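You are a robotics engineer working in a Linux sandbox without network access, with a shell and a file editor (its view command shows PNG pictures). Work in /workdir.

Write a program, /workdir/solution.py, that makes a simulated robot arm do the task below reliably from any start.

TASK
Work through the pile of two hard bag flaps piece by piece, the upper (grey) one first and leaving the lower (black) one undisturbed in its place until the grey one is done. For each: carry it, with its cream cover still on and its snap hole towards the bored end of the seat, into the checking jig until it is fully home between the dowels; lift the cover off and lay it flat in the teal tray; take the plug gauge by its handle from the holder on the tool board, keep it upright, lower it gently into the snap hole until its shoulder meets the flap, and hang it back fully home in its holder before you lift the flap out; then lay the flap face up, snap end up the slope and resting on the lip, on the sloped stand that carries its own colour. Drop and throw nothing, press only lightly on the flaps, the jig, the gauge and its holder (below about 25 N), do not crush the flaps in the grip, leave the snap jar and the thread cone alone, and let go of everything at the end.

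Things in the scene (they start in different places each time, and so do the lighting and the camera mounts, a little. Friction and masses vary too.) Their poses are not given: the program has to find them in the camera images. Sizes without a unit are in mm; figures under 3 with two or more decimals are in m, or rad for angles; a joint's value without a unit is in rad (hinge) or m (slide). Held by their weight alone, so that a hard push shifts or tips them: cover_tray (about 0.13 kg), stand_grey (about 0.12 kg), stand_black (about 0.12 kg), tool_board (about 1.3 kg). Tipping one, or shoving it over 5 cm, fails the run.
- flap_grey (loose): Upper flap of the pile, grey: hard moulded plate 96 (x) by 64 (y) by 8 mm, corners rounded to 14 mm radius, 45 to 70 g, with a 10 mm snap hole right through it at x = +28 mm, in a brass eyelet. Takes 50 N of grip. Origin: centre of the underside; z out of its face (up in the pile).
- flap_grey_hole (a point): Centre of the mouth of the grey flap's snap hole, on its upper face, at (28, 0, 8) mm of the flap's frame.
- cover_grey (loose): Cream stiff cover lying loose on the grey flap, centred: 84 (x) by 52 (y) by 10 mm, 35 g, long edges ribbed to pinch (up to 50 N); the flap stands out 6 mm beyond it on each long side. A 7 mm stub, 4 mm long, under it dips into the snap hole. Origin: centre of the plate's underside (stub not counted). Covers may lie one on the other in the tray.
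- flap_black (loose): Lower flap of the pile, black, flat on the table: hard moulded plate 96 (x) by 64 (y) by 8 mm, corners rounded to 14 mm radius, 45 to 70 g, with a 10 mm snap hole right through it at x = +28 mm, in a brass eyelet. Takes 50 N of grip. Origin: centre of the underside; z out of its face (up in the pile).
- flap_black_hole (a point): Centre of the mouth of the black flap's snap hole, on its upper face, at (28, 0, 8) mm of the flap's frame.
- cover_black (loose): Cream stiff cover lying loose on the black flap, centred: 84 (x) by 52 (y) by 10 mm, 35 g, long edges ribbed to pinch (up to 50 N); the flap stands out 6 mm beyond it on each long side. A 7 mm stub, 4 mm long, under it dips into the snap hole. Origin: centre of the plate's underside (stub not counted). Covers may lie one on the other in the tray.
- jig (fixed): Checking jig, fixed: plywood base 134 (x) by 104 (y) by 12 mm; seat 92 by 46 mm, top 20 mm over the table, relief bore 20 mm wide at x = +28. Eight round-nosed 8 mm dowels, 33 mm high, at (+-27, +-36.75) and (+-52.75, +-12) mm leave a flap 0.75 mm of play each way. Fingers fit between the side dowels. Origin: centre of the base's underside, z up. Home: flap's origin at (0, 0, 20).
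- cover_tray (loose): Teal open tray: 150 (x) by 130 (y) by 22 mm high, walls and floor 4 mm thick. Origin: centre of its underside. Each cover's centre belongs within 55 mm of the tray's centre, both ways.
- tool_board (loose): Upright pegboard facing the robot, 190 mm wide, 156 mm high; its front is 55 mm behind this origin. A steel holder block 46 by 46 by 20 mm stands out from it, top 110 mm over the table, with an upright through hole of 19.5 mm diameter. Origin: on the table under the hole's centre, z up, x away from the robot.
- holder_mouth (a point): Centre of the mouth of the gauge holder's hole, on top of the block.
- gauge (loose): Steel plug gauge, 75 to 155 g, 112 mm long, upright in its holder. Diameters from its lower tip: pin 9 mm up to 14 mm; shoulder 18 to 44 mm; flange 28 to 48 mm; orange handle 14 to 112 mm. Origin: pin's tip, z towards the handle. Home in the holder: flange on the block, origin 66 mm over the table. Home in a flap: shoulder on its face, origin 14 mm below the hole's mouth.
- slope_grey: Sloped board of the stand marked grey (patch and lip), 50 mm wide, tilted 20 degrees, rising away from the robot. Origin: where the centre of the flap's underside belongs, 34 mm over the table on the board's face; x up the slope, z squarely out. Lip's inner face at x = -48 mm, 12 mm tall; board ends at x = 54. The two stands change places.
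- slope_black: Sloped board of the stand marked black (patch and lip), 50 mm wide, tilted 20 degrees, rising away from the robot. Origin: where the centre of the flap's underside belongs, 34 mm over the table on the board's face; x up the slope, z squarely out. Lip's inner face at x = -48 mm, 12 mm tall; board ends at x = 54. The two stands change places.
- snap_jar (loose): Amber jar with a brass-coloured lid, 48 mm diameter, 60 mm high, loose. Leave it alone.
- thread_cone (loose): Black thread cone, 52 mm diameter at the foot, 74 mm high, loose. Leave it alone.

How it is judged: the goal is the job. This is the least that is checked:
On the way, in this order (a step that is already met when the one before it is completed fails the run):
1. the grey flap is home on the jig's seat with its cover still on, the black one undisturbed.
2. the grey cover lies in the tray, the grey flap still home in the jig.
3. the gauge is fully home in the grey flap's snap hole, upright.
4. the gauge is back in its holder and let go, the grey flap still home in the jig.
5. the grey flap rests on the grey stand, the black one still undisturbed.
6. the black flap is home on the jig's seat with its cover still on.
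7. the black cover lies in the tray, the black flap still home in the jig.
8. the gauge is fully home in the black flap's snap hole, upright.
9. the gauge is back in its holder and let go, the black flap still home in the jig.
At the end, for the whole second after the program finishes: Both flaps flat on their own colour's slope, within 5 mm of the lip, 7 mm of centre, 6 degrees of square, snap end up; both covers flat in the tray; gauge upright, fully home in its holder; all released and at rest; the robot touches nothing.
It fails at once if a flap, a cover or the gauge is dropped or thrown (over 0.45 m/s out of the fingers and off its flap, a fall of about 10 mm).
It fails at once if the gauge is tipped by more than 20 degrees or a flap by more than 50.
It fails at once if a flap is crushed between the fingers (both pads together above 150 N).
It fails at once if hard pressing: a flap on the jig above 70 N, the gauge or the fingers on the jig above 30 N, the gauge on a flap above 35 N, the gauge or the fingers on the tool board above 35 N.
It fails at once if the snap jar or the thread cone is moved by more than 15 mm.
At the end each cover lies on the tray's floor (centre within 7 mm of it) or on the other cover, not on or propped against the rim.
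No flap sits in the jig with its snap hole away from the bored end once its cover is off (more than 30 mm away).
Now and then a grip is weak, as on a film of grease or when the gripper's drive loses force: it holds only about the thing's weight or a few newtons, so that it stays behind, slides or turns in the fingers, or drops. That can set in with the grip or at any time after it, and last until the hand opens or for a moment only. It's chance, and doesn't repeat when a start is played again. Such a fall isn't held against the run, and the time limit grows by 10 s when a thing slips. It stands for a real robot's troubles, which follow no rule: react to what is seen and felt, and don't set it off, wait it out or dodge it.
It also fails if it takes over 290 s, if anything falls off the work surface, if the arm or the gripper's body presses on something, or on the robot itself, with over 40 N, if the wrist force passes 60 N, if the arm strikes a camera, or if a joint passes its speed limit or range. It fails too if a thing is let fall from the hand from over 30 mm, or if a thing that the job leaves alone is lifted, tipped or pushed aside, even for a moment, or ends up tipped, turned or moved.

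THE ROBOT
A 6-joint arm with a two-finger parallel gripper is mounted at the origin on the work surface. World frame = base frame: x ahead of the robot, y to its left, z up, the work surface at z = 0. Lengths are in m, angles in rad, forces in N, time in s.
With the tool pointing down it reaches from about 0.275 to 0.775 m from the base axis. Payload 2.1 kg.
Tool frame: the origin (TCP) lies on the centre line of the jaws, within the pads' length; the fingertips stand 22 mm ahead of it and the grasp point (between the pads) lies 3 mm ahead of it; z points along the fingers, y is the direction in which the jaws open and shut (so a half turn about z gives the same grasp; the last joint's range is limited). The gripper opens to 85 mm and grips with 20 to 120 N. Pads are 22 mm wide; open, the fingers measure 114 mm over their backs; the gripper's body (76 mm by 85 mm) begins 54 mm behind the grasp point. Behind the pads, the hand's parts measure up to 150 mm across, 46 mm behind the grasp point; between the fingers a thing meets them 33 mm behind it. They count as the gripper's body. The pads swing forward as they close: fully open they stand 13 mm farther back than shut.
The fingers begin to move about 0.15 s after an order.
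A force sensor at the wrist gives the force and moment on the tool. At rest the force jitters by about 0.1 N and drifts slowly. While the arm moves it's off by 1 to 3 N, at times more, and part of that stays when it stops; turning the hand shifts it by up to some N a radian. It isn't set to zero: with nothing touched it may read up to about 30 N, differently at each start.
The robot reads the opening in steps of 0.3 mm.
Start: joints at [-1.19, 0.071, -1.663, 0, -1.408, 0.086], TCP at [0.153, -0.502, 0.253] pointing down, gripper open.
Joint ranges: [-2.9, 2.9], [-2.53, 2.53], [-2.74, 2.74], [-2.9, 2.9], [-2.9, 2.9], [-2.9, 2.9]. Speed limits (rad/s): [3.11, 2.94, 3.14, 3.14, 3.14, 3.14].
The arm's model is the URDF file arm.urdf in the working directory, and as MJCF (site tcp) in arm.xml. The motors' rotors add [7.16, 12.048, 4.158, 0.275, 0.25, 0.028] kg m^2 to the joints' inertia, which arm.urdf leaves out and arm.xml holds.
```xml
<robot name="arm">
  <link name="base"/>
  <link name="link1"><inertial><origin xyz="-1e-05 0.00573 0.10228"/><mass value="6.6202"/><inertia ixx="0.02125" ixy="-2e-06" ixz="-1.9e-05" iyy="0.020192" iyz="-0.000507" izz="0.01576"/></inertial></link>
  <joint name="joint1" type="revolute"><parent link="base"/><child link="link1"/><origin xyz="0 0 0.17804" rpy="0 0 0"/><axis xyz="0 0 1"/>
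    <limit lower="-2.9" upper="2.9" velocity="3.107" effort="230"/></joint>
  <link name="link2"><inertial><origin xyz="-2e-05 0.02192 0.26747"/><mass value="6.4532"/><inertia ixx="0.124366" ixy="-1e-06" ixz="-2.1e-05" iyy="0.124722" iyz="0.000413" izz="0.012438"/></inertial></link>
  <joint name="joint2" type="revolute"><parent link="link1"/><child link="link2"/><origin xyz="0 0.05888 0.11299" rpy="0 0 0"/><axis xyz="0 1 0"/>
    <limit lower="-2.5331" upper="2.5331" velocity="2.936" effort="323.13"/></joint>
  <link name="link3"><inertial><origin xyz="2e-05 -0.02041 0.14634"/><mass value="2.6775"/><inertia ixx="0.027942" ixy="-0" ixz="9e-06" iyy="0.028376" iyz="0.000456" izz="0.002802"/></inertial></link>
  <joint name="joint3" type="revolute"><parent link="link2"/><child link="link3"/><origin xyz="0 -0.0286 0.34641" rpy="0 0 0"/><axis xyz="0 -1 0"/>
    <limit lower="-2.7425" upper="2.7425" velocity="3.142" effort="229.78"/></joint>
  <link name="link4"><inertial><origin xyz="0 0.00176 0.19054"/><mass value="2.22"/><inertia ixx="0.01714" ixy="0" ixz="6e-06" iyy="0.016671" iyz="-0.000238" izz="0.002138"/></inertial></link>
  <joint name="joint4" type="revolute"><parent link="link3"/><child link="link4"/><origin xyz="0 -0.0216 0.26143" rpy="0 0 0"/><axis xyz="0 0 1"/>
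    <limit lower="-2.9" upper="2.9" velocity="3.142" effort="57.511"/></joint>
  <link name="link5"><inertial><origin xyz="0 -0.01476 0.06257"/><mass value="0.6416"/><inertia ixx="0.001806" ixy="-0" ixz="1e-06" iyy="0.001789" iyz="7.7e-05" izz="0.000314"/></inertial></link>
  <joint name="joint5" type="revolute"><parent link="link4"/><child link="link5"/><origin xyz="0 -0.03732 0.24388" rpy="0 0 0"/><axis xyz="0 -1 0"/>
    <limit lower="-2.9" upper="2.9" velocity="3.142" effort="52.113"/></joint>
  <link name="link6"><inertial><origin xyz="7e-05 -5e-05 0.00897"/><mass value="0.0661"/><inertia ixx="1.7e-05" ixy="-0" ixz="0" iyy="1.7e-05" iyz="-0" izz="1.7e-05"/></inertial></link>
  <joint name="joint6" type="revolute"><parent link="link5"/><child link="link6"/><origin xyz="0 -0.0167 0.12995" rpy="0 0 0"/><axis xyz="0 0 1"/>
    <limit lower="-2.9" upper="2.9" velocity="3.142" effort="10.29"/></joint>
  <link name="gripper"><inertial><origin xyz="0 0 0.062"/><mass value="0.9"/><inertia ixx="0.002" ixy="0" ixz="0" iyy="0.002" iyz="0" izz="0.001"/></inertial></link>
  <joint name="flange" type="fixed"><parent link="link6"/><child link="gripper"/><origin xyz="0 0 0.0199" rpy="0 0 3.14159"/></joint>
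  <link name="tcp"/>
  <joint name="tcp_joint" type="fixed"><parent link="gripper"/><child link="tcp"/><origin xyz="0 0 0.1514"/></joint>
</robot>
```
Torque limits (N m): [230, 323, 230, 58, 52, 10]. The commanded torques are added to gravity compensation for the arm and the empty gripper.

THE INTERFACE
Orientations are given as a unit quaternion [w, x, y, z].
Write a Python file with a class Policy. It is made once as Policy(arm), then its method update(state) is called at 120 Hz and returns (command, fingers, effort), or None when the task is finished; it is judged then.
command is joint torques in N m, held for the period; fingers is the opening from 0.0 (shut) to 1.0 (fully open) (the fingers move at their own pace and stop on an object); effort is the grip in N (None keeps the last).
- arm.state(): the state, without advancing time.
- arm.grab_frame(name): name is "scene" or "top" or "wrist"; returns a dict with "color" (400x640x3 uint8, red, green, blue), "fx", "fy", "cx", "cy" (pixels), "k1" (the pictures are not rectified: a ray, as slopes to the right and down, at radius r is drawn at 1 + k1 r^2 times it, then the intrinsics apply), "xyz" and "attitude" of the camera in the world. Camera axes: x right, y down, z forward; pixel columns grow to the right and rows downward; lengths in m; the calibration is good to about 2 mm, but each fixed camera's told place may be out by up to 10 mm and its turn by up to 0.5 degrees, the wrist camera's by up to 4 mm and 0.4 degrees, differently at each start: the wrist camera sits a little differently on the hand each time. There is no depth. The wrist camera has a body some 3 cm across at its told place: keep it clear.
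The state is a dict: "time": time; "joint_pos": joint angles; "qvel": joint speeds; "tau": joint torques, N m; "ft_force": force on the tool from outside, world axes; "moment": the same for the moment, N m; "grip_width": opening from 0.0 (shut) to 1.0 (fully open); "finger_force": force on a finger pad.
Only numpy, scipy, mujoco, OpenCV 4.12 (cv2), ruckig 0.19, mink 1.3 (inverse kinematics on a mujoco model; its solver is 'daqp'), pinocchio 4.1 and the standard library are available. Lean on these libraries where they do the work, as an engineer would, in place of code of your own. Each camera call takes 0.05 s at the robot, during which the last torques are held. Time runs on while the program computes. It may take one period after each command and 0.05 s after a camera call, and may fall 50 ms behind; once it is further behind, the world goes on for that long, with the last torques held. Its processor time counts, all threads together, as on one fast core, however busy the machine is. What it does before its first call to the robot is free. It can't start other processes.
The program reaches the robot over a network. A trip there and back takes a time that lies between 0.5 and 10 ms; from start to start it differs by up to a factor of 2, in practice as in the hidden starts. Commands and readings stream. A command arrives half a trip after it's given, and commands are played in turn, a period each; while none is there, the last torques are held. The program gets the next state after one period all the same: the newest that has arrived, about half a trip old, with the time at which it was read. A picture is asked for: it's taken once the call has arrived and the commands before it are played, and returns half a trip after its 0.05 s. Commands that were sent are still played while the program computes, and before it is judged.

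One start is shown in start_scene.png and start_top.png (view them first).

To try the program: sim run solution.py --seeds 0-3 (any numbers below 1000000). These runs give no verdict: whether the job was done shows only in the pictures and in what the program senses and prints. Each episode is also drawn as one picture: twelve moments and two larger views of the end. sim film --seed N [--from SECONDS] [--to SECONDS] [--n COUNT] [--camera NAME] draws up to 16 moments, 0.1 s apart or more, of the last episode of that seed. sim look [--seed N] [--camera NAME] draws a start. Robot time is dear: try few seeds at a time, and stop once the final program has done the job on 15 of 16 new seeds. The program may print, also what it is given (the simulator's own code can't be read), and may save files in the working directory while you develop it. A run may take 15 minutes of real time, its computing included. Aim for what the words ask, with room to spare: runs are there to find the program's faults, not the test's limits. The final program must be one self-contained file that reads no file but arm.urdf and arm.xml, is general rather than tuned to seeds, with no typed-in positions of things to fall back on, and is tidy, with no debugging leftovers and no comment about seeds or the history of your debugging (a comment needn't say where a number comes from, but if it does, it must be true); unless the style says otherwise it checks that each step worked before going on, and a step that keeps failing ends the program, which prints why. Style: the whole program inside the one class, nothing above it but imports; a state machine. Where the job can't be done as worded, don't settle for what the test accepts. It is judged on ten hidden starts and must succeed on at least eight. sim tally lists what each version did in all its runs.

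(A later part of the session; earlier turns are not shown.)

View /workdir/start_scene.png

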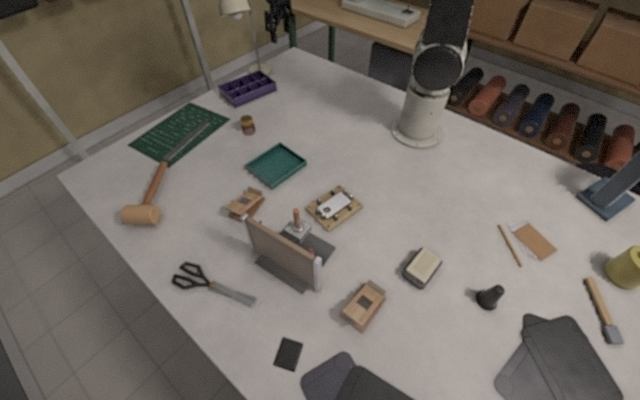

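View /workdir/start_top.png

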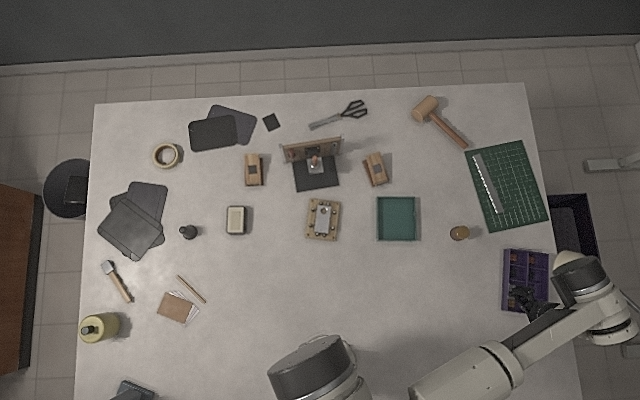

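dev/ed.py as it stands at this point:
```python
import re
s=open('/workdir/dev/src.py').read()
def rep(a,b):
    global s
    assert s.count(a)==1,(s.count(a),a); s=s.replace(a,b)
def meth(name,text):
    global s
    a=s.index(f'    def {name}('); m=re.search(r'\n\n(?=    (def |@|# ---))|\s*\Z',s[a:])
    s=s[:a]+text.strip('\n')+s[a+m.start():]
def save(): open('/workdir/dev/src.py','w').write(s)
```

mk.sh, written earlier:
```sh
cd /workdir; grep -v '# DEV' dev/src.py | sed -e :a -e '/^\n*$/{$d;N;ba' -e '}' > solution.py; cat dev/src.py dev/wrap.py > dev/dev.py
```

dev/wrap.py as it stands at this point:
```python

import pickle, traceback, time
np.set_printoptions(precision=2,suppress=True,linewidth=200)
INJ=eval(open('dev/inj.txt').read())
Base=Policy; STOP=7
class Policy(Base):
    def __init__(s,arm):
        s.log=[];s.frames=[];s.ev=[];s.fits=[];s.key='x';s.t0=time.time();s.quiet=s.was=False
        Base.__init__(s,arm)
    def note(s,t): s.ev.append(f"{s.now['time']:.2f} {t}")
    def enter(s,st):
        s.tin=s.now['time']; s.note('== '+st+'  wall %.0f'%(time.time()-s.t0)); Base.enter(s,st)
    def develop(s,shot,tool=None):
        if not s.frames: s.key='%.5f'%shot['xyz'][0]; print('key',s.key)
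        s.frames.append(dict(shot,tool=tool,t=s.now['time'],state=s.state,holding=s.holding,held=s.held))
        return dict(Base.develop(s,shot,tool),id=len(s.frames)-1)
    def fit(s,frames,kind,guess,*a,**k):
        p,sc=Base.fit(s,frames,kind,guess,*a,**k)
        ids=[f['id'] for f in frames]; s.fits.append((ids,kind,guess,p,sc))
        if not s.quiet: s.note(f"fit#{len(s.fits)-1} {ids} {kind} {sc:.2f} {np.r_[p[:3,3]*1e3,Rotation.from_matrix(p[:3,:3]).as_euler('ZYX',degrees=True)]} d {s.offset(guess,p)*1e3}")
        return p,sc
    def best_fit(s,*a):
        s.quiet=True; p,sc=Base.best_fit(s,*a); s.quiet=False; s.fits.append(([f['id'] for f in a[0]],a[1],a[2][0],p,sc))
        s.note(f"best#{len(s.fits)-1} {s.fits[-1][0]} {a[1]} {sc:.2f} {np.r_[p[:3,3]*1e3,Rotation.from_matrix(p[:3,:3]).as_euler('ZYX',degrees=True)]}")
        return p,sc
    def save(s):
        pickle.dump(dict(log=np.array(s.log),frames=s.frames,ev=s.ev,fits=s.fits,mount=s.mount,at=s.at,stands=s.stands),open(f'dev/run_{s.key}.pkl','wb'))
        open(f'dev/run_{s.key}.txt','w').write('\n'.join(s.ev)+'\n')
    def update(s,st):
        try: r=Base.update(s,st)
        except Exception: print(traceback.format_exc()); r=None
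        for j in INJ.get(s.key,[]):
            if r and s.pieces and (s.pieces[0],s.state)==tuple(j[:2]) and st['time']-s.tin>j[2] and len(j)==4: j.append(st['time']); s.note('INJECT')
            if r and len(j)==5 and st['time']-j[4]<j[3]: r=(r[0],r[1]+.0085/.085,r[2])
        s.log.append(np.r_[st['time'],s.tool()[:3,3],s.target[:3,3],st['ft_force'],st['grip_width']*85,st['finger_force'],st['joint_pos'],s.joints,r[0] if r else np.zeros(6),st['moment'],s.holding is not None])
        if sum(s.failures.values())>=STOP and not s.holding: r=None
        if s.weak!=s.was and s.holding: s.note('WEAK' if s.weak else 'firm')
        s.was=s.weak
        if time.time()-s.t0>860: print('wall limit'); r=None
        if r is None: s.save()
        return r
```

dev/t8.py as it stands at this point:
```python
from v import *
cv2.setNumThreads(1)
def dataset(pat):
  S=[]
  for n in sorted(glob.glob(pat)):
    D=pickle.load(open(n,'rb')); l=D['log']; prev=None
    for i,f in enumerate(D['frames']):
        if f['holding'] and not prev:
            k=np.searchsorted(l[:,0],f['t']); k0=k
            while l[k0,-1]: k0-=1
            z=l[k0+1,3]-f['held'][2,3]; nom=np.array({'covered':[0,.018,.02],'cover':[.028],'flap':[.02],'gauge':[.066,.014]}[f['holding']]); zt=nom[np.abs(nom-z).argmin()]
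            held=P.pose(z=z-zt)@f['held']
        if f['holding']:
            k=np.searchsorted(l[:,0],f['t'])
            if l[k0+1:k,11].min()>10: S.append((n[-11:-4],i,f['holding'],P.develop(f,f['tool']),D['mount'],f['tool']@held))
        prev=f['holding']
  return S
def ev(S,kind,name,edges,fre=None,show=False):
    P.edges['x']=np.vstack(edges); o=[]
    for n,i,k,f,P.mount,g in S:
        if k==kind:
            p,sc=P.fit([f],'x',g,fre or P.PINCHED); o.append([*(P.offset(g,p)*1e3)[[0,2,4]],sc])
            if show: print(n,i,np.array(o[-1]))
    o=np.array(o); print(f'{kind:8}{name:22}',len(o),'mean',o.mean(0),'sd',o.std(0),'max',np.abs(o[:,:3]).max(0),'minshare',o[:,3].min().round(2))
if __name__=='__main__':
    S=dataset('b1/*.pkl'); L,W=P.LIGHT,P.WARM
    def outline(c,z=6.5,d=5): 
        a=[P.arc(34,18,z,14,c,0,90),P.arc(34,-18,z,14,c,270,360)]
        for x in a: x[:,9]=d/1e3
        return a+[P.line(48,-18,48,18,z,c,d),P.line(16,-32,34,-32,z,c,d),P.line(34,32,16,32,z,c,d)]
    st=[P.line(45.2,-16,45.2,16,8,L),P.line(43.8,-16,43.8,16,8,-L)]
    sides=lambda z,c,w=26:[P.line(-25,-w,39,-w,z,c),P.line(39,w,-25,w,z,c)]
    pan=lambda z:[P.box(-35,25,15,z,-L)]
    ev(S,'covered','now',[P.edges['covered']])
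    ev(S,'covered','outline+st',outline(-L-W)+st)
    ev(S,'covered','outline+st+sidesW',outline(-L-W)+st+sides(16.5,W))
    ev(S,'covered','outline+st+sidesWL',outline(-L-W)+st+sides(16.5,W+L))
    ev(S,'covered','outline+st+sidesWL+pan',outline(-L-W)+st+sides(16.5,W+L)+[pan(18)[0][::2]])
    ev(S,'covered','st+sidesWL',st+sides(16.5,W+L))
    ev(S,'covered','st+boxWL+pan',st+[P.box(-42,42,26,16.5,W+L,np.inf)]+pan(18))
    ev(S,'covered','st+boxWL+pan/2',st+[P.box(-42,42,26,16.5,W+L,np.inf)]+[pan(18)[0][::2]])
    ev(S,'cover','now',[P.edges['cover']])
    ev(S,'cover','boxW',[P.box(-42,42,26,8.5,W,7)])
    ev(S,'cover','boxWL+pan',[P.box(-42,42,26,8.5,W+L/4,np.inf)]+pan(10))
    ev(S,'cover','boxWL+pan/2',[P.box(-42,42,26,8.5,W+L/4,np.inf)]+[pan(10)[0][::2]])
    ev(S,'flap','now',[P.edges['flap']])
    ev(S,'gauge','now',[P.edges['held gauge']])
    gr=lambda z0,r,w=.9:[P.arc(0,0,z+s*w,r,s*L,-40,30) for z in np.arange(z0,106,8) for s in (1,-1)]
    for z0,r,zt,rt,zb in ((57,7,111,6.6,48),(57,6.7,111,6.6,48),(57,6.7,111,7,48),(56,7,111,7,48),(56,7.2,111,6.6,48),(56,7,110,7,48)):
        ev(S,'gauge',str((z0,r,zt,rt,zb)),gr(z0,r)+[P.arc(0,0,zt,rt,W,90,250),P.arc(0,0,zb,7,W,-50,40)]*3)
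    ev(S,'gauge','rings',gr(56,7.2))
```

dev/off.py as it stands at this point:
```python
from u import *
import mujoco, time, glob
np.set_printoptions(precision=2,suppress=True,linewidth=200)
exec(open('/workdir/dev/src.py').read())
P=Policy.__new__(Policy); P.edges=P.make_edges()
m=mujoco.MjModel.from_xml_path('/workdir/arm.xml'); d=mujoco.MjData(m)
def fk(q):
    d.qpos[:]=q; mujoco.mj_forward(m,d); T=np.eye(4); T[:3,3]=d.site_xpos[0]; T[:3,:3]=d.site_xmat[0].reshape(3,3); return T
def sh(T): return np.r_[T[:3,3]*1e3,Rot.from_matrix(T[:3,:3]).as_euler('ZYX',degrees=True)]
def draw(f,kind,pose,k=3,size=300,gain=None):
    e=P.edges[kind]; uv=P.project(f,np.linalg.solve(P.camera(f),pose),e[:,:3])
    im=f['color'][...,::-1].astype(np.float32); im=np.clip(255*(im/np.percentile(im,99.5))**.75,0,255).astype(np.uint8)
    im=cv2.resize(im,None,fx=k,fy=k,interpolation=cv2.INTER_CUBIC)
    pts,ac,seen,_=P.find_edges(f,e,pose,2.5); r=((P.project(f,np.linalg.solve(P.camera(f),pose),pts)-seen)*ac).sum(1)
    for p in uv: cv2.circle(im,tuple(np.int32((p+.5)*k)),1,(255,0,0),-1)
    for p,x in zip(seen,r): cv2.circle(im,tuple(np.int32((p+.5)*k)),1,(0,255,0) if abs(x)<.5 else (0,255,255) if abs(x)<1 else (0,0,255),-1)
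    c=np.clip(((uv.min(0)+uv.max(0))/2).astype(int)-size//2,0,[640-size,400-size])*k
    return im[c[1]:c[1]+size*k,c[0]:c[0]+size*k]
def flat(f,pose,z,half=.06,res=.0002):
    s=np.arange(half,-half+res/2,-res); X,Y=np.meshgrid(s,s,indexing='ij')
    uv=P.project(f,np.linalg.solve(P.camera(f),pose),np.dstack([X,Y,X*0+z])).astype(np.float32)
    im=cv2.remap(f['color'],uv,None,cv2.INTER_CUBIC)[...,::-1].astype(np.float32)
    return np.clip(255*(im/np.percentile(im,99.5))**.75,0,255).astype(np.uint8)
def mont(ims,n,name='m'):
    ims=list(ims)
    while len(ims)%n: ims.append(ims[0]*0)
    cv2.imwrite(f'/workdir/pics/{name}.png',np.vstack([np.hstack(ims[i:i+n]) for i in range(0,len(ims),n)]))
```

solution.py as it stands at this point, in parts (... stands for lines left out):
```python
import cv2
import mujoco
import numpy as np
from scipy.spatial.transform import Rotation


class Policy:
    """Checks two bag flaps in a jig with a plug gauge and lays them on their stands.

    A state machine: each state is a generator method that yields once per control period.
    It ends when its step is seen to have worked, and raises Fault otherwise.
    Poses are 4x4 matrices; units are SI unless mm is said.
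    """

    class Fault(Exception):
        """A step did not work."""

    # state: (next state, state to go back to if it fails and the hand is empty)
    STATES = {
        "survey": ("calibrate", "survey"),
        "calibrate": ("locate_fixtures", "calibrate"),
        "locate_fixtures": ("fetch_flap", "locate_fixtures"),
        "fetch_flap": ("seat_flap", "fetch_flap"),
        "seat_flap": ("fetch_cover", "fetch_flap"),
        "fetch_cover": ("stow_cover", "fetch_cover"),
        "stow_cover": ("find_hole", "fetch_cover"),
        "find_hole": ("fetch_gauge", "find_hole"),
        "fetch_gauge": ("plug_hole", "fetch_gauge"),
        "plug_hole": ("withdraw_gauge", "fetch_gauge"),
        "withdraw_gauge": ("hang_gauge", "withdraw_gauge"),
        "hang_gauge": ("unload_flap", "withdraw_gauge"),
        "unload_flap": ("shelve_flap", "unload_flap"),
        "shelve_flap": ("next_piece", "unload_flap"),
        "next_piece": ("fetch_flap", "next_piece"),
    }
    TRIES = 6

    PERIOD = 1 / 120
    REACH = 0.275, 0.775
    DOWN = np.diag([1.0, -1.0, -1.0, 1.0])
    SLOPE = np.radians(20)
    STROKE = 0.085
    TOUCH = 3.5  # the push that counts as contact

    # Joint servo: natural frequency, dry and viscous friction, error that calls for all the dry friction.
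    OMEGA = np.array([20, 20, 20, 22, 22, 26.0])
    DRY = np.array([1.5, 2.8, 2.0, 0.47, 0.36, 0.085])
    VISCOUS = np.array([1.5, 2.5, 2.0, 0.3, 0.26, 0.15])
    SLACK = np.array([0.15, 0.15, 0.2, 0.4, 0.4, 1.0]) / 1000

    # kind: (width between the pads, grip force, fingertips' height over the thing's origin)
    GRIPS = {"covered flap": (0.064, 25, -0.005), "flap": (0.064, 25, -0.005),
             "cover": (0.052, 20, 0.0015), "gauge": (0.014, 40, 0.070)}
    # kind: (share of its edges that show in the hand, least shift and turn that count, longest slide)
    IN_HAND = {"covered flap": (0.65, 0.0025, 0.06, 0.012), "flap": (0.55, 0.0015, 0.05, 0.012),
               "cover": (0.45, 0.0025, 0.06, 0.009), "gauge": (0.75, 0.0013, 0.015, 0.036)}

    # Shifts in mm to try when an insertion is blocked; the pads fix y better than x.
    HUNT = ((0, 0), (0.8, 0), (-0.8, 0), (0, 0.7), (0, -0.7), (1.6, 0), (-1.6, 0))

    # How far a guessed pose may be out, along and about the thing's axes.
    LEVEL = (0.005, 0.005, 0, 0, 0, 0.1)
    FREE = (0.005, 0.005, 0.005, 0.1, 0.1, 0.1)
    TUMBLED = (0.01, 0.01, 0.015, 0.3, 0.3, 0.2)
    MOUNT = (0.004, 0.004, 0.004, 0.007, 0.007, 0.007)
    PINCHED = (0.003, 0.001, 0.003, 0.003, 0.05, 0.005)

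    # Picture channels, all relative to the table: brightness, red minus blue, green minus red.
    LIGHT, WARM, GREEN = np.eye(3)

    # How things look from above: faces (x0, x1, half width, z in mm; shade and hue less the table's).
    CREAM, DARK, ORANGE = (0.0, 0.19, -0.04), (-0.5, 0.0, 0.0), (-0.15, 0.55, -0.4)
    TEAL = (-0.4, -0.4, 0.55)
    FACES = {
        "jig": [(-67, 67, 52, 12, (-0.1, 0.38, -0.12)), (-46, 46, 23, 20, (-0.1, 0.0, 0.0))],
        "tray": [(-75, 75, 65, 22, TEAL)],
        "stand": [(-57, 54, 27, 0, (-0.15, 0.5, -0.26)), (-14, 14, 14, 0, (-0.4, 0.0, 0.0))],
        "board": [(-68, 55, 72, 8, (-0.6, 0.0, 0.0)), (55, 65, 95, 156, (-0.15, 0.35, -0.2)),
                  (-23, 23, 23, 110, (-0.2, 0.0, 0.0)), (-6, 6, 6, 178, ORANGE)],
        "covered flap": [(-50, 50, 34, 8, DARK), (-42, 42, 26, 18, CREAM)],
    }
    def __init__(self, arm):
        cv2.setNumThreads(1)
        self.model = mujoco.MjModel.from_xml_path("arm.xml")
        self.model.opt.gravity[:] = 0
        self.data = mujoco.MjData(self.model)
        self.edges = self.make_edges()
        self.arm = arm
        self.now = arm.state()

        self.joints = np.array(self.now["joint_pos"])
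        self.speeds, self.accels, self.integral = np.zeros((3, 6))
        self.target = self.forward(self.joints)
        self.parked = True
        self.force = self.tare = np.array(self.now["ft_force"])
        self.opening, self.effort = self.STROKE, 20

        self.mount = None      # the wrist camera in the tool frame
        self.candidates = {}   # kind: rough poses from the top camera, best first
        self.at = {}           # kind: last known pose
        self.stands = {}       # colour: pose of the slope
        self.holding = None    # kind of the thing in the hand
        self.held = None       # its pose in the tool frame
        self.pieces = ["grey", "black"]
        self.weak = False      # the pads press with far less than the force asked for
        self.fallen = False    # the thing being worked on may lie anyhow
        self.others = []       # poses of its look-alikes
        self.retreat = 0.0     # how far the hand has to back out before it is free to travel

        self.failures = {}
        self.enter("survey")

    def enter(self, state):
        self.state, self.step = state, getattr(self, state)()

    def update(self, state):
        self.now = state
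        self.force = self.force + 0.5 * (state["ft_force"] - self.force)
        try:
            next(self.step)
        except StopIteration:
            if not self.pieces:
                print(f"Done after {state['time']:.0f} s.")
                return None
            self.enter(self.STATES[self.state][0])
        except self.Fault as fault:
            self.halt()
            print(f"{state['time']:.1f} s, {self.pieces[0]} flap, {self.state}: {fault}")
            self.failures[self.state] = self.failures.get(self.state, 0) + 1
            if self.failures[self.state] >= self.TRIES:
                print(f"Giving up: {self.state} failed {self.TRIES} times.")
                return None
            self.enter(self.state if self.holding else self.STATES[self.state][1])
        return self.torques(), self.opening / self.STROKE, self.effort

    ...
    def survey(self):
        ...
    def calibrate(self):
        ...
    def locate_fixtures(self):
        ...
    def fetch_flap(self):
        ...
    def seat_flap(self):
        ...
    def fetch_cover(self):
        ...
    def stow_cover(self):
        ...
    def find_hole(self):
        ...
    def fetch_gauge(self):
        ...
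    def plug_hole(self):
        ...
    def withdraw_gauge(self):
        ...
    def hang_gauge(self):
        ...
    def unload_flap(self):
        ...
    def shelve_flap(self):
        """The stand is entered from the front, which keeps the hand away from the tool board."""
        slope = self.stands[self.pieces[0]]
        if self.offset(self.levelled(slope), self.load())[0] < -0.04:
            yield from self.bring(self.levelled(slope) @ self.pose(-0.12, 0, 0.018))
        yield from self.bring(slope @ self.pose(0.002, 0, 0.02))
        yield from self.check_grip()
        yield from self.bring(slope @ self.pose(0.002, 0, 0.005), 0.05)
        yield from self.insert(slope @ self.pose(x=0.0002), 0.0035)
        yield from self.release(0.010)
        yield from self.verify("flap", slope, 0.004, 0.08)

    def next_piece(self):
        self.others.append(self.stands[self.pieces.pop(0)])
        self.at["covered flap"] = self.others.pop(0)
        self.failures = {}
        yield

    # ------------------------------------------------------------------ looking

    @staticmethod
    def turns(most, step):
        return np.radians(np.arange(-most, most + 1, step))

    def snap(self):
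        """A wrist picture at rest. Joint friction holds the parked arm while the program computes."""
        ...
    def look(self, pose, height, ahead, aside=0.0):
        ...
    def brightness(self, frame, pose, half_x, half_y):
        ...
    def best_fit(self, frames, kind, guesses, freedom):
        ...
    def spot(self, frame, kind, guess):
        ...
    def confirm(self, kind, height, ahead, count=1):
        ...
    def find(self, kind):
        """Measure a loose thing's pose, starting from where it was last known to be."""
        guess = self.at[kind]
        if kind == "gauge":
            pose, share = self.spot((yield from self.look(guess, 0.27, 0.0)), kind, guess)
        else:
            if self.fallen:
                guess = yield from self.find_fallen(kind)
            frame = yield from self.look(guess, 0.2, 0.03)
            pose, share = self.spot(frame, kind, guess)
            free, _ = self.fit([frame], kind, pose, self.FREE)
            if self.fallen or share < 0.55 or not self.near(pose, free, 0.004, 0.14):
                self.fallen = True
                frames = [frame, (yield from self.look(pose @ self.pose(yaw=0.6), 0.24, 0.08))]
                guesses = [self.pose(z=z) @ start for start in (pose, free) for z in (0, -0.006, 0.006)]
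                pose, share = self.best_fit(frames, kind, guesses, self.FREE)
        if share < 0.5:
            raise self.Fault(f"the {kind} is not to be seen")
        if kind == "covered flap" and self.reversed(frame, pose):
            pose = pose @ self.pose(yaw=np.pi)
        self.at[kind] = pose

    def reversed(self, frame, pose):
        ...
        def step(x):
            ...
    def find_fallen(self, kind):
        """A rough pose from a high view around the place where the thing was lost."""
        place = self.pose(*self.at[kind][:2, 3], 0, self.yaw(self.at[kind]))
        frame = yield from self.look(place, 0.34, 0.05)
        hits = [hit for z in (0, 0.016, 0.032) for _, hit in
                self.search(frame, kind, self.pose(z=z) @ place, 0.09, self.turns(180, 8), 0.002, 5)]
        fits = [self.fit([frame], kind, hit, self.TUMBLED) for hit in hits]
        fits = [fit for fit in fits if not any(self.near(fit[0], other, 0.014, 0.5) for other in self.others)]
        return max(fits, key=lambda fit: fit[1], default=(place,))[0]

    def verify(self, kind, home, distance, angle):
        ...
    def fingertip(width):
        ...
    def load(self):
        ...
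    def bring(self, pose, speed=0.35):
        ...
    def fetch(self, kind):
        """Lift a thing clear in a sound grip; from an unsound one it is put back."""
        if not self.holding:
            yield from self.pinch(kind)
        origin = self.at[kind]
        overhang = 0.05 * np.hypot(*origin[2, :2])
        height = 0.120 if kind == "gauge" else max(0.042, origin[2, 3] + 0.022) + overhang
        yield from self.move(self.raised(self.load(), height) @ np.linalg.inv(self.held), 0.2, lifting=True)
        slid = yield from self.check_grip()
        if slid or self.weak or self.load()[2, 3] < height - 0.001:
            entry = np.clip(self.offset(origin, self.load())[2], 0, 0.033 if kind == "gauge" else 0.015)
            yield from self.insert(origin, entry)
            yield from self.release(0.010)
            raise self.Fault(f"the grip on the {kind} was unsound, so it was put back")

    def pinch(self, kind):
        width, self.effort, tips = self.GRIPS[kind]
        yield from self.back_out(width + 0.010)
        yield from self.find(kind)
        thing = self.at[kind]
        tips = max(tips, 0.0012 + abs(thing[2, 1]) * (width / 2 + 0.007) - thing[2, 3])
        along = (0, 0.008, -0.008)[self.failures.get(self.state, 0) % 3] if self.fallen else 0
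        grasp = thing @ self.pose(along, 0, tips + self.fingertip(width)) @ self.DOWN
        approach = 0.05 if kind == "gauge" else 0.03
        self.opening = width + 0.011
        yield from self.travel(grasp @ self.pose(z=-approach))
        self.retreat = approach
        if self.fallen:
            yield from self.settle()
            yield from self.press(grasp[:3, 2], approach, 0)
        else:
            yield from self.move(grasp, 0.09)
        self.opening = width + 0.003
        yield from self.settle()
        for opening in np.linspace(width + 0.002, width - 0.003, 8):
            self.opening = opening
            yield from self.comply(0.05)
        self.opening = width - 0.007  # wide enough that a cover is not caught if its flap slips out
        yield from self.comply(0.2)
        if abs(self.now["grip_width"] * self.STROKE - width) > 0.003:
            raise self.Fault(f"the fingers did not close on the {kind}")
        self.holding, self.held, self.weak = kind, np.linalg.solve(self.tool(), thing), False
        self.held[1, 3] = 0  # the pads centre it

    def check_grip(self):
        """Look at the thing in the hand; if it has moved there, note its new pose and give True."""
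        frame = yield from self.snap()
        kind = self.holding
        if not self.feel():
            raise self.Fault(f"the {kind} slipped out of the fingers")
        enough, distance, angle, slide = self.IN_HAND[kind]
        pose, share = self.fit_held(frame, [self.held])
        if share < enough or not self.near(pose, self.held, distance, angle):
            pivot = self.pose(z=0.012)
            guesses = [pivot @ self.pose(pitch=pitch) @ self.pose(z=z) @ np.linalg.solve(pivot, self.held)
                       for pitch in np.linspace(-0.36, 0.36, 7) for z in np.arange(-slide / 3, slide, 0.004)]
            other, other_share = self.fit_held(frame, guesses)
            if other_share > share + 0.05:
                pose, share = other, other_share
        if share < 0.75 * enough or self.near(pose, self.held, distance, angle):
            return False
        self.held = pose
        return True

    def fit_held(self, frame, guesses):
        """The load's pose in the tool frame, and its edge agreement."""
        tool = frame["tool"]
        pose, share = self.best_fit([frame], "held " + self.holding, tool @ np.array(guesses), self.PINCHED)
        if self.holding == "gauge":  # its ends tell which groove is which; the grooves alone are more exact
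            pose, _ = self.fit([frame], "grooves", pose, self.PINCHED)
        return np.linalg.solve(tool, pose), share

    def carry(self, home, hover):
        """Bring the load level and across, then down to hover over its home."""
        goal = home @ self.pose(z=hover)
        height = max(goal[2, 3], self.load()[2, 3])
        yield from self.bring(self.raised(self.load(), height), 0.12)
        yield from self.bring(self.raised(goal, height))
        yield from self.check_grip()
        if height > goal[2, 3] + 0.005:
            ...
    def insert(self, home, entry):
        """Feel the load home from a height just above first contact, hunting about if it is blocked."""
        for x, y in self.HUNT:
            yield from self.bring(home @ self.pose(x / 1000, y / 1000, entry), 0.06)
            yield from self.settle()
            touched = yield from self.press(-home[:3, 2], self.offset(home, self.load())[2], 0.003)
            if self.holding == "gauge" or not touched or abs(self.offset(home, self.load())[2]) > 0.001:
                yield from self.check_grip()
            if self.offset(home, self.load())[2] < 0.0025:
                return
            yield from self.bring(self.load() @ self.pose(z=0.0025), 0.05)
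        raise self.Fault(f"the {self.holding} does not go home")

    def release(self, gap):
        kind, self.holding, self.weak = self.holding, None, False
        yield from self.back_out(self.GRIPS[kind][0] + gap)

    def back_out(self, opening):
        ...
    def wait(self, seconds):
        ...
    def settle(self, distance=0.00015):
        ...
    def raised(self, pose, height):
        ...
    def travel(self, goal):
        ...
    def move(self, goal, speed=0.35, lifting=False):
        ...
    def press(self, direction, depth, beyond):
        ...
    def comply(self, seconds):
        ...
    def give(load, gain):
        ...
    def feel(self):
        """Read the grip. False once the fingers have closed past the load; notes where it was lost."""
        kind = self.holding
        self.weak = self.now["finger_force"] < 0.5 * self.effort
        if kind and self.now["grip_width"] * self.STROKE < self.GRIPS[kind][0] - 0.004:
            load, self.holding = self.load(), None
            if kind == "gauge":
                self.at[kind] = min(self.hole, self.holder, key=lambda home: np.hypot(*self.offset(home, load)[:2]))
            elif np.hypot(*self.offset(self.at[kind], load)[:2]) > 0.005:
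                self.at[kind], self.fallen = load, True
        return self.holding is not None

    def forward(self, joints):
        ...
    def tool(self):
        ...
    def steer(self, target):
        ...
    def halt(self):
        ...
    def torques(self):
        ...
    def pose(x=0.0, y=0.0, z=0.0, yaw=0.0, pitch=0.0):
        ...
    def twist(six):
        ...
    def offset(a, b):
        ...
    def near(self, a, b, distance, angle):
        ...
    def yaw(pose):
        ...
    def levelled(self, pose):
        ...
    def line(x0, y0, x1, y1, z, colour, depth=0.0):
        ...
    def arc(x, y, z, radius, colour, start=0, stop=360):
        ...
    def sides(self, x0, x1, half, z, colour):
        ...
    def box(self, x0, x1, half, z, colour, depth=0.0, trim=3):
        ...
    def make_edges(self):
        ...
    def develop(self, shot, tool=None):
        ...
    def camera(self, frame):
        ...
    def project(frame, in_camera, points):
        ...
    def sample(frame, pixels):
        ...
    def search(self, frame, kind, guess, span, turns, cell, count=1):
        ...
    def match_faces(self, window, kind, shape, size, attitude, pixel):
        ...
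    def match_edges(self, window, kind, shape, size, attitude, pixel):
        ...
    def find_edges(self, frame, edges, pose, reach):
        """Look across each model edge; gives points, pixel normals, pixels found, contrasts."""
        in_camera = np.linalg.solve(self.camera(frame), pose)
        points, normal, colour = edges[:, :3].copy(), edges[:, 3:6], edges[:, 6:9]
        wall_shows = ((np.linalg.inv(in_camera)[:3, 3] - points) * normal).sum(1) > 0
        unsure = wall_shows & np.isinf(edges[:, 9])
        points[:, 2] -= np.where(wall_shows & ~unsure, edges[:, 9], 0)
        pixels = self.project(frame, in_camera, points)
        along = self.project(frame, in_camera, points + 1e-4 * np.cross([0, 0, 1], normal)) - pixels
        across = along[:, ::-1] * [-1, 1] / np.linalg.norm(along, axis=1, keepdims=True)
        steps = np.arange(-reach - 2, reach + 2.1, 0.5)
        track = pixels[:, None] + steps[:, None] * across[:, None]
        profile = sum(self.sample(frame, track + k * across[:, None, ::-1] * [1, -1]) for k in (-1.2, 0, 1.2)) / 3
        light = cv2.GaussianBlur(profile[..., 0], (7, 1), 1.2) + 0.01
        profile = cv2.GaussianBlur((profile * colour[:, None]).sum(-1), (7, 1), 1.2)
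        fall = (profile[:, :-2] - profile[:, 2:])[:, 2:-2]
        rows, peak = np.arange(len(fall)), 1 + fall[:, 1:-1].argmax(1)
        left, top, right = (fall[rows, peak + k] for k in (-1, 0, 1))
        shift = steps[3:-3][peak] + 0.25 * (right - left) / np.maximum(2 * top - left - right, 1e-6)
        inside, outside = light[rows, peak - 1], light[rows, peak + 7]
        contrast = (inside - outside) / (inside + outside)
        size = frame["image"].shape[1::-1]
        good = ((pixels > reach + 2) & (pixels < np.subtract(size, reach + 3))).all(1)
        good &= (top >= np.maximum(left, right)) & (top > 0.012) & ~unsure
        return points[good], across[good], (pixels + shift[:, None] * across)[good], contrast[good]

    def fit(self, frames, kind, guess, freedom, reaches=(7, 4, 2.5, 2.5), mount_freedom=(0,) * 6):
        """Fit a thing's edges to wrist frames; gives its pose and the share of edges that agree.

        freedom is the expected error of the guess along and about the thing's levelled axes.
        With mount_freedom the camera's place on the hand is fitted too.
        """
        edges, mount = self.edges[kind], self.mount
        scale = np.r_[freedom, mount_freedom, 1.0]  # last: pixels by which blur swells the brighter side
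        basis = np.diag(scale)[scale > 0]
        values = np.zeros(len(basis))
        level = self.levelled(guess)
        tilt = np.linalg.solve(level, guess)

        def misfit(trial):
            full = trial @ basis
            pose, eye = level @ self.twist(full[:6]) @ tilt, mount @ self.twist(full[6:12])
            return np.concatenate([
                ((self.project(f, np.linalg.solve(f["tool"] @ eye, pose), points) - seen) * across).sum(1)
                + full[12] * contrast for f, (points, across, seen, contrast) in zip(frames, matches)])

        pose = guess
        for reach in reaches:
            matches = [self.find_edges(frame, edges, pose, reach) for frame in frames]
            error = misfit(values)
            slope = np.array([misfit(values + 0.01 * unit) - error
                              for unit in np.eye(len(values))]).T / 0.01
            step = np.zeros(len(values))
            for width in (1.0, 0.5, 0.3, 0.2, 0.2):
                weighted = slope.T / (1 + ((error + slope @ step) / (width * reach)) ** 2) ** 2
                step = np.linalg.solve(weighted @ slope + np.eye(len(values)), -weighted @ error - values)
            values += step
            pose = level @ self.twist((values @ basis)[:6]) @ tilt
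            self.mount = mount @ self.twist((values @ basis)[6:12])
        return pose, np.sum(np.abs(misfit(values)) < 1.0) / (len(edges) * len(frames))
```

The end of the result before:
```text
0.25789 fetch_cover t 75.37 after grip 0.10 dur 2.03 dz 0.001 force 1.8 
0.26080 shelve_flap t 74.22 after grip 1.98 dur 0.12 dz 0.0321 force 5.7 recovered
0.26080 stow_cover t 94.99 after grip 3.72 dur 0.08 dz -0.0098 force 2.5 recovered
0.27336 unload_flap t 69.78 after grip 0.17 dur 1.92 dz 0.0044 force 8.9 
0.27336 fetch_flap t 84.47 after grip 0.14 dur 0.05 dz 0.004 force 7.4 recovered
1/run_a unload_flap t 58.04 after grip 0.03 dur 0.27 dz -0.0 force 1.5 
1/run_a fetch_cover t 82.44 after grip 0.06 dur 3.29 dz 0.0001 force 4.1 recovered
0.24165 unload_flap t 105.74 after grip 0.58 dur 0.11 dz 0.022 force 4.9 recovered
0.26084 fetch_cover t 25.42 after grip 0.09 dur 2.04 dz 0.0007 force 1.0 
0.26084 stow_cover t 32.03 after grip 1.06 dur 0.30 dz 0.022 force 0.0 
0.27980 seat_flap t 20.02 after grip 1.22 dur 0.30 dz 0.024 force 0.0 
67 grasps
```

```bash
cd /workdir/dev; python3 - <<'E'
import ed
from ed import *
a=ed.s.index("    # kind: (width"); b=ed.s.index("    # Shifts in mm")
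rep(ed.s[a:b],'''    # width, effort: of the grip; tips: height of the fingertips over the thing's origin;
    # pivot: height of the middle of the pads' contact; shows: share of its edges seen in the hand;
    # unsure: error of that sight in x, z and pitch; slide: the most it can slide and still be held;
    # home: a touch this near its home height is the bottom, not an obstacle.
    FLAP = SimpleNamespace(width=0.064, effort=25, tips=-0.006, pivot=0.004, shows=0.55,
                           unsure=(0.0015, 0.0025, 0.06), slide=0.012, home=0.0025)
    COVER = SimpleNamespace(width=0.052, effort=20, tips=0.0012, pivot=0.005, shows=0.45,
                            unsure=(0.002, 0.0025, 0.06), slide=0.009, home=0.003)
    GAUGE = SimpleNamespace(width=0.014, effort=40, tips=0.070, pivot=0.089, shows=0.75,
                            unsure=(0.0012, 0.002, 0.02), slide=0.036, home=0.004)
    GRIPS = {"covered flap": FLAP, "flap": FLAP, "cover": COVER, "gauge": GAUGE}

''')
rep("import cv2\n","from types import SimpleNamespace\n\nimport cv2\n")
ed.s=ed.s.replace("self.GRIPS[kind][0]","self.GRIPS[kind].width")
rep("mount_freedom=(0,) * 6):","mount_freedom=(0,) * 6, pivot=0.0):")
rep("level = self.levelled(guess)\n","level = self.levelled(guess @ self.pose(z=pivot))\n")
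rep("along and about the thing's levelled axes.\n        With","along and about the thing's levelled axes,\n        taken at the height pivot. With")
meth('best_fit','''
    def best_fit(self, frames, kind, guesses, freedom, pivot=0.0):
        fits = [self.fit(frames, kind, guess, freedom, pivot=pivot) for guess in guesses]
        return max(fits, key=lambda fit: fit[1])
''')
meth('check_grip','''
    def check_grip(self):
        """Look at the thing in the hand; if it has moved there, note its new pose and give True."""
        frame = yield from self.snap()
        kind = self.holding
        if not self.feel():
            raise self.Fault(f"the {kind} slipped out of the fingers")
        grip = self.GRIPS[kind]

        def moved(pose):
            return np.any(np.abs(self.offset(self.held, pose)[::2]) > grip.unsure)

        pose, share = self.fit_held(frame, [self.held])
        if share < grip.shows or moved(pose):
            guesses = [self.held @ self.pose(z=grip.pivot, pitch=pitch) @ self.pose(z=-grip.pivot - slide)
                       for pitch in np.linspace(-0.36, 0.36, 7)
                       for slide in np.arange(-grip.slide / 3, grip.slide, 0.004)]
            other, other_share = self.fit_held(frame, guesses)
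            if other_share > share + 0.05:
                pose, share = other, other_share
        if share < 0.75 * grip.shows or not moved(pose):
            return False
        self.held = pose
        self.note("MOVED IN HAND")  # DEV
        return True
''')
meth('fit_held','''
    def fit_held(self, frame, guesses):
        """The load's pose in the tool frame, and its edge agreement."""
        kind, tool = self.holding, frame["tool"]
        pivot, freedom = self.GRIPS[kind].pivot, self.HANGING if kind == "gauge" else self.PINCHED
        pose, share = self.best_fit([frame], "held " + kind, tool @ np.array(guesses), freedom, pivot)
        if kind == "gauge":  # its ends tell which groove is which; the grooves alone are more exact
            pose, _ = self.fit([frame], "grooves", pose, freedom, pivot=pivot)
        self.note(f"   inhand {self.offset(tool @ self.held, pose) * 1e3}")  # DEV
        return np.linalg.solve(tool, pose), share
''')
rep("    MOUNT =","    HANGING = (0.0001, 0.001, 0.003, 0.003, 0.05, 0)\n    MOUNT =")
meth('pinch','''
    def pinch(self, kind):
        """Find a thing and close the fingers on it gently."""
        grip = self.GRIPS[kind]
        yield from self.back_out()
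        yield from self.find(kind)
        thing, width = self.at[kind], grip.width
        above_table = 0.0012 + abs(thing[2, 1]) * (width / 2 + 0.007) - thing[2, 3]
        along = (0, 0.009, -0.009)[self.failures[self.state] % 3] if self.fallen else 0
        grasp = thing @ self.pose(along, 0, max(grip.tips, above_table) + self.fingertip(width)) @ self.DOWN
        approach = 0.05 if kind == "gauge" else 0.03
        self.opening, self.effort = width + 0.010, grip.effort
        yield from self.travel(grasp @ self.pose(z=-approach))
        self.way_out = self.opening, approach
        if self.fallen:
            yield from self.settle()
            yield from self.press(grasp[:3, 2], approach, 0.005)
            yield from self.move(self.target @ self.pose(z=-0.0035), 0.05)
            if self.offset(thing, self.target)[2] - self.fingertip(width) > grip.pivot + 0.001:
                raise self.Fault(f"there is no room for the fingers beside the {kind}")
        else:
            yield from self.move(grasp, 0.09)
        self.opening = width + 0.003
        yield from self.settle()
        for opening in np.linspace(width + 0.002, width - 0.003, 8):
            self.opening = opening
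            yield from self.comply(0.05)
        self.opening = width - 0.007  # wide enough that a cover is not caught if its flap slips out
        yield from self.comply(0.2)
        if abs(self.now["grip_width"] * self.STROKE - width) > 0.003:
            raise self.Fault(f"the fingers did not close on the {kind}")
        self.holding, self.held = kind, np.linalg.solve(self.tool(), thing)
        self.held[1, 3] = 0  # the pads centre it
''')
meth('release','''
    def release(self):
        self.holding = None
        yield from self.back_out()
''')
meth('back_out','''
    def back_out(self):
        """If the hand is down among things, open it a little and withdraw it straight."""
        if self.way_out:
            self.opening, distance = self.way_out
            yield from self.comply(0.4)
            yield from self.move(self.target @ self.pose(z=-distance), 0.15)
        self.opening, self.way_out = self.STROKE, None
''')
ed.s=re.sub(r"self\.release\([0-9.]+\)","self.release()",ed.s)
rep("        self.retreat = 0.0     # how far the hand has to back out before it is free to travel","        self.way_out = None    # opening and distance with which the hand gets clear of things")
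rep("        if slid or self.weak or self.load()[2, 3] < height - 0.001:","""        slid = slid and not self.fallen and self.failures[self.state] < 2  # else its new pose will do
        if slid or self.weak or self.load()[2, 3] < height - 0.001:""")
rep("0.033 if kind == \"gauge\" else 0.015","0.034 if kind == \"gauge\" else 0.015"); rep("0.0325)","0.034)"); rep("0.0165)","0.018)")
rep("self.offset(home, self.load())[2], 0.003)","self.offset(home, self.load())[2], near)")
rep("self.load())[2] < 0.0025:","self.load())[2] < near:")
rep("        for x, y in self.HUNT:\n","        near = self.GRIPS[self.holding].home\n        for x, y in self.HUNT:\n")
rep("self.turns(180, 8), 0.002, 5)","self.turns(84, 6), 0.002, 5)")
rep("from types","from collections import Counter\nfrom types")
ed.s=ed.s.replace("self.failures = {}","self.failures = Counter()")
rep("self.failures[self.state] = self.failures.get(self.state, 0) + 1","self.failures[self.state] += 1")
rep("except StopIteration:","except StopIteration as end:"); rep("self.enter(self.STATES[self.state][0])","self.enter(end.value or self.STATES[self.state][0])")
rep("    It ends when its step is seen to have worked, and raises Fault otherwise.","    It ends when its step is seen to have worked (returning the next state's name if that is\n    not the usual one), and raises Fault otherwise.")
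rep('''        "seat_flap": ("fetch_cover", "fetch_flap"),
''','''        "seat_flap": ("fetch_cover", "inspect_fall"),
''')
rep('''        "next_piece": ("fetch_flap", "next_piece"),
''','''        "next_piece": ("fetch_flap", "next_piece"),
        "inspect_fall": ("fetch_flap", "fetch_flap"),
        "fetch_stray_cover": ("refit_cover", "fetch_stray_cover"),
        "refit_cover": ("fetch_flap", "fetch_stray_cover"),
''')
rep('''    # ------------------------------------------------------------------ looking
''','''    def inspect_fall(self):
        """A fallen flap that can be seen bare has lost its cover."""
        yield from self.back_out()
        if self.fallen:
            self.at["flap"] = self.at["covered flap"]
            _, share = yield from self.find_fallen("flap")
            if share > 0.62:
                yield from self.find("flap")
                self.at["cover"] = self.at["flap"]
                return "fetch_stray_cover"

    def fetch_stray_cover(self):
        yield from self.fetch("cover")

    def refit_cover(self):
        face = self.at["flap"] @ self.pose(z=0.008)
        yield from self.carry(face, 0.010)
        yield from self.insert(face, 0.007)
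        yield from self.release()
        yield from self.verify("covered flap", self.at["flap"], 0.005, 0.15)

    # ------------------------------------------------------------------ looking
''')
rep("guess = yield from self.find_fallen(kind)","guess, _ = yield from self.find_fallen(kind)")
rep("default=(place,))[0]","default=(place, 0.0))"); rep('"""A rough pose from a high','"""A rough pose and its edge agreement, from a high')
save()
s=open('wrap.py').read()
s=s.replace("INJ.get(s.key,[])","INJ.get(s.key,[])").replace("if s.weak!=s.was and s.holding: s.note('WEAK' if s.weak else 'firm')\n        s.was=s.weak","w=bool(s.holding) and st['finger_force']<10\n        if w!=s.was: s.note('WEAK' if w else 'weak ends')\n        s.was=w").replace("STOP=7","STOP=9")
open('wrap.py','w').write(s)
E
cat > t10.py <<'E'
from t8 import *
import t8
P.note=lambda t:0
src=open('t8.py').read().replace("{'covered':","{'covered flap':[0,.018,.02],'covered':"); exec(src[:src.index("if __name__")])
S=dataset('b[12]/*.pkl'); P.holding='gauge'
for sx in (1e-4,3e-5):
  P.HANGING=(sx,.001,.003,.003,.05,0); o=[]
  for n,i,k,f,P.mount,g in S:
    if k=='gauge':
        P.held=np.linalg.solve(f['tool'],g); p,sc=P.fit_held(f,[P.held]); o.append([*(P.offset(P.held,p)*1e3)[::2],sc])
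  o=np.array(o); print(len(o),o.mean(0),o.std(0),o.min(0),o.max(0))
def run(gen):
    try:
        while True: next(gen)
    except StopIteration as e: return e.value
for n,ids in (('0.27980',(14,17,11,12)),('0.26084',(21,11,12,15)),('0.28329',(11,12,15)),('0.24165',(11,12,15))):
    D=pickle.load(open(f'b2/run_{n}.pkl','rb')); P.mount=D['mount']; P.others=[]
    for i in ids:
        f=D['frames'][i]; f=P.develop(f,f['tool'])
        def look(*a): 
            yield
            return f
        P.look=look; P.at={'flap':P.levelled(P.camera(f)@np.linalg.inv(P.mount))@P.pose(.03)}; t=time.time()
        p,sc=run(P.find_fallen('flap')); print(n,i,f['state'],round(sc,2),sh(p),round(time.time()-t,1))
E
python3 t10.py
```

```text
73 [-0.07 -0.04  0.8   0.86] [0.28 0.71 3.21 0.05] [-0.84 -4.48 -4.25  0.73] [0.39 1.87 9.34 0.95]
73 [-0.07 -0.03  0.83  0.86] [0.29 0.72 3.2  0.05] [-0.83 -4.5  -4.39  0.73] [0.39 1.87 9.3  0.95]
0.27980 14 fetch_flap 0.71 [453.47 146.03   4.18   2.88  -2.57   2.25] 0.7
0.27980 17 fetch_flap 0.69 [453.63 146.06   4.72   2.84  -2.49  -0.68] 0.7
0.27980 11 locate_fixtures 0.33 [453.4  292.74  15.25  11.32   4.04  -5.65] 0.7
0.27980 12 fetch_flap 0.26 [453.14 265.14  16.22  11.35  -3.12  -6.77] 0.7
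0.26084 21 fetch_cover 0.41 [505.1    0.27  17.86  82.3    3.05   1.32] 0.7
0.26084 11 locate_fixtures 0.24 [484.62 252.84  16.79  10.65   2.    14.03] 0.7
0.26084 12 fetch_flap 0.22 [398.34 160.11  23.08 -54.32  -2.59   2.71] 0.6
0.26084 15 seat_flap 0.26 [521.46   9.35  22.43 -64.79  13.16  -9.84] 0.7
0.28329 11 locate_fixtures 0.28 [447.21 255.64  24.26 -19.71   4.69   5.15] 0.6
0.28329 12 fetch_flap 0.3 [459.55 265.29  17.36 -20.02  -0.54  20.19] 0.6
0.28329 15 seat_flap 0.27 [511.43  21.17   4.54  85.29  -1.05  20.01] 0.7
0.24165 11 locate_fixtures 0.22 [441.24 277.94  -6.12 -98.05  -0.43  10.95] 0.7
0.24165 12 fetch_flap 0.17 [405.   254.44  12.79  18.22  -7.6  -11.1 ] 0.6
0.24165 15 seat_flap 0.25 [377.15  43.18   9.88 -32.25  -4.97  18.22] 0.7
```

```bash
cd /workdir/dev; python3 - <<'E'
import ed
from ed import *
rep("share > 0.62","share > 0.52")
rep("""or not moved(pose):
            return False
        self.held = pose
""","""or not (moved(pose) or self.fallen):
            return False
        x, z, pitch = self.offset(self.held, pose)[::2]  # the pads allow no other movement
        self.held = self.held @ self.pose(x, 0, z, 0, pitch)
""")
rep("PINCHED = (0.003, 0.001, 0.003, 0.003, 0.05, 0.005)","PINCHED = (0.003, 0.001, 0.003, 0.003, 0.05, 0.02)")
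rep("[good], contrast[good]","[good], contrast[good], np.sum(~unsure)")
rep('"""Look across each model edge; gives points, pixel normals, pixels found, contrasts."""','''"""Look across each model edge.

        Gives, for those found, the points, pixel normals, pixels and contrasts; then the number tried.
        """''')
rep("seen, contrast) in","seen, contrast, _) in"); rep("(len(edges) * len(frames))","sum(match[-1] for match in matches)")
rep("shows=0.45","shows=0.5")
save()
E
sed -i 's/pts,ac,seen,_=/pts,ac,seen,_,_=/' off.py
cat > inj.txt <<'E'
{'0.27980':[['grey','seat_flap',.25,.25],['grey','shelve_flap',.6,.25]],
 '0.26084':[['grey','stow_cover',.3,.25],['grey','shelve_flap',1.45,.25],['black','seat_flap',.85,.25]],
 '0.28505':[['grey','seat_flap',1.0,.25],['grey','stow_cover',.6,.25],['black','stow_cover',1.2,.25]],
 '0.25272':[['grey','stow_cover',.05,.25],['grey','shelve_flap',.15,.25],['black','seat_flap',.1,.25]]}
E
sh mk.sh; cd ..; rm dev/run_0*; time sim run dev/dev.py --seeds 8-11
```

```text
seed 8: ran (68.91 s, 3.09 s of it while the program computed)
  peaks (forces smoothed over 0.04 s; joint_speed as a share of its limit): {'wrist_N': 7.89, 'joint_speed': 0.71}
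  printed:
    key 0.27980
    20.4 s, grey flap, seat_flap: the covered flap slipped out of the fingers
    28.7 s, grey flap, fetch_flap: there is no room for the fingers beside the covered flap
    36.9 s, grey flap, fetch_flap: there is no room for the fingers beside the covered flap
    44.4 s, grey flap, fetch_flap: there is no room for the fingers beside the covered flap
    52.0 s, grey flap, fetch_flap: there is no room for the fingers beside the covered flap
    60.0 s, grey flap, fetch_flap: there is no room for the fingers beside the covered flap
    67.6 s, grey flap, fetch_flap: there is no room for the fingers beside the covered flap
    Giving up: fetch_flap failed 6 times.
seed 9: ran (72.01 s, 2.56 s of it while the program computed)
  peaks (forces smoothed over 0.04 s; joint_speed as a share of its limit): {'wrist_N': 13.74, 'joint_speed': 0.63}
  printed:
    key 0.26084
    26.9 s, grey flap, stow_cover: the cover slipped out of the fingers
    35.2 s, grey flap, fetch_cover: the fingers did not close on the cover
    43.6 s, grey flap, fetch_cover: the fingers did not close on the cover
    50.2 s, grey flap, fetch_cover: there is no room for the fingers beside the cover
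    57.1 s, grey flap, fetch_cover: there is no room for the fingers beside the cover
    63.9 s, grey flap, fetch_cover: there is no room for the fingers beside the cover
    70.7 s, grey flap, fetch_cover: there is no room for the fingers beside the cover
    Giving up: fetch_cover failed 6 times.
seed 10: ran (75.64 s, 2.58 s of it while the program computed)
  peaks (forces smoothed over 0.04 s; joint_speed as a share of its limit): {'wrist_N': 11.3, 'joint_speed': 0.63}
  printed:
    key 0.28505
    20.1 s, grey flap, seat_flap: the covered flap slipped out of the fingers
    38.4 s, grey flap, fetch_cover: the grip on the cover was unsound, so it was put back
    42.7 s, grey flap, stow_cover: the cover slipped out of the fingers
    49.0 s, grey flap, fetch_cover: there is no room for the fingers beside the cover
    55.4 s, grey flap, fetch_cover: there is no room for the fingers beside the cover
    61.7 s, grey flap, fetch_cover: there is no room for the fingers beside the cover
    68.1 s, grey flap, fetch_cover: there is no room for the fingers beside the cover
    74.3 s, grey flap, fetch_cover: there is no room for the fingers beside the cover
    Giving up: fetch_cover failed 6 times.
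seed 11: ran (98.91 s, 2.47 s of it while the program computed)
  peaks (forces smoothed over 0.04 s; joint_speed as a share of its limit): {'wrist_N': 7.49, 'joint_speed': 0.71}
  printed:
    key 0.25272
    26.8 s, grey flap, stow_cover: the cover slipped out of the fingers
    39.5 s, grey flap, fetch_cover: the grip on the cover was unsound, so it was put back
    51.1 s, grey flap, fetch_cover: the grip on the cover was unsound, so it was put back
    62.4 s, grey flap, fetch_cover: the grip on the cover was unsound, so it was put back
    74.2 s, grey flap, fetch_cover: the grip on the cover was unsound, so it was put back
    85.8 s, grey flap, fetch_cover: the grip on the cover was unsound, so it was put back
    97.6 s, grey flap, fetch_cover: the grip on the cover was unsound, so it was put back
    Giving up: fetch_cover failed 6 times.
seed 8 drawn, picture: /workdir/pics/film_43_8.png
seed 9 drawn, picture: /workdir/pics/film_43_9.png
seed 10 drawn, picture: /workdir/pics/film_43_10.png
seed 11 drawn, picture: /workdir/pics/film_43_11.png
4 run

real	5m21.388s
user	0m0.051s
sys	0m0.004s
```

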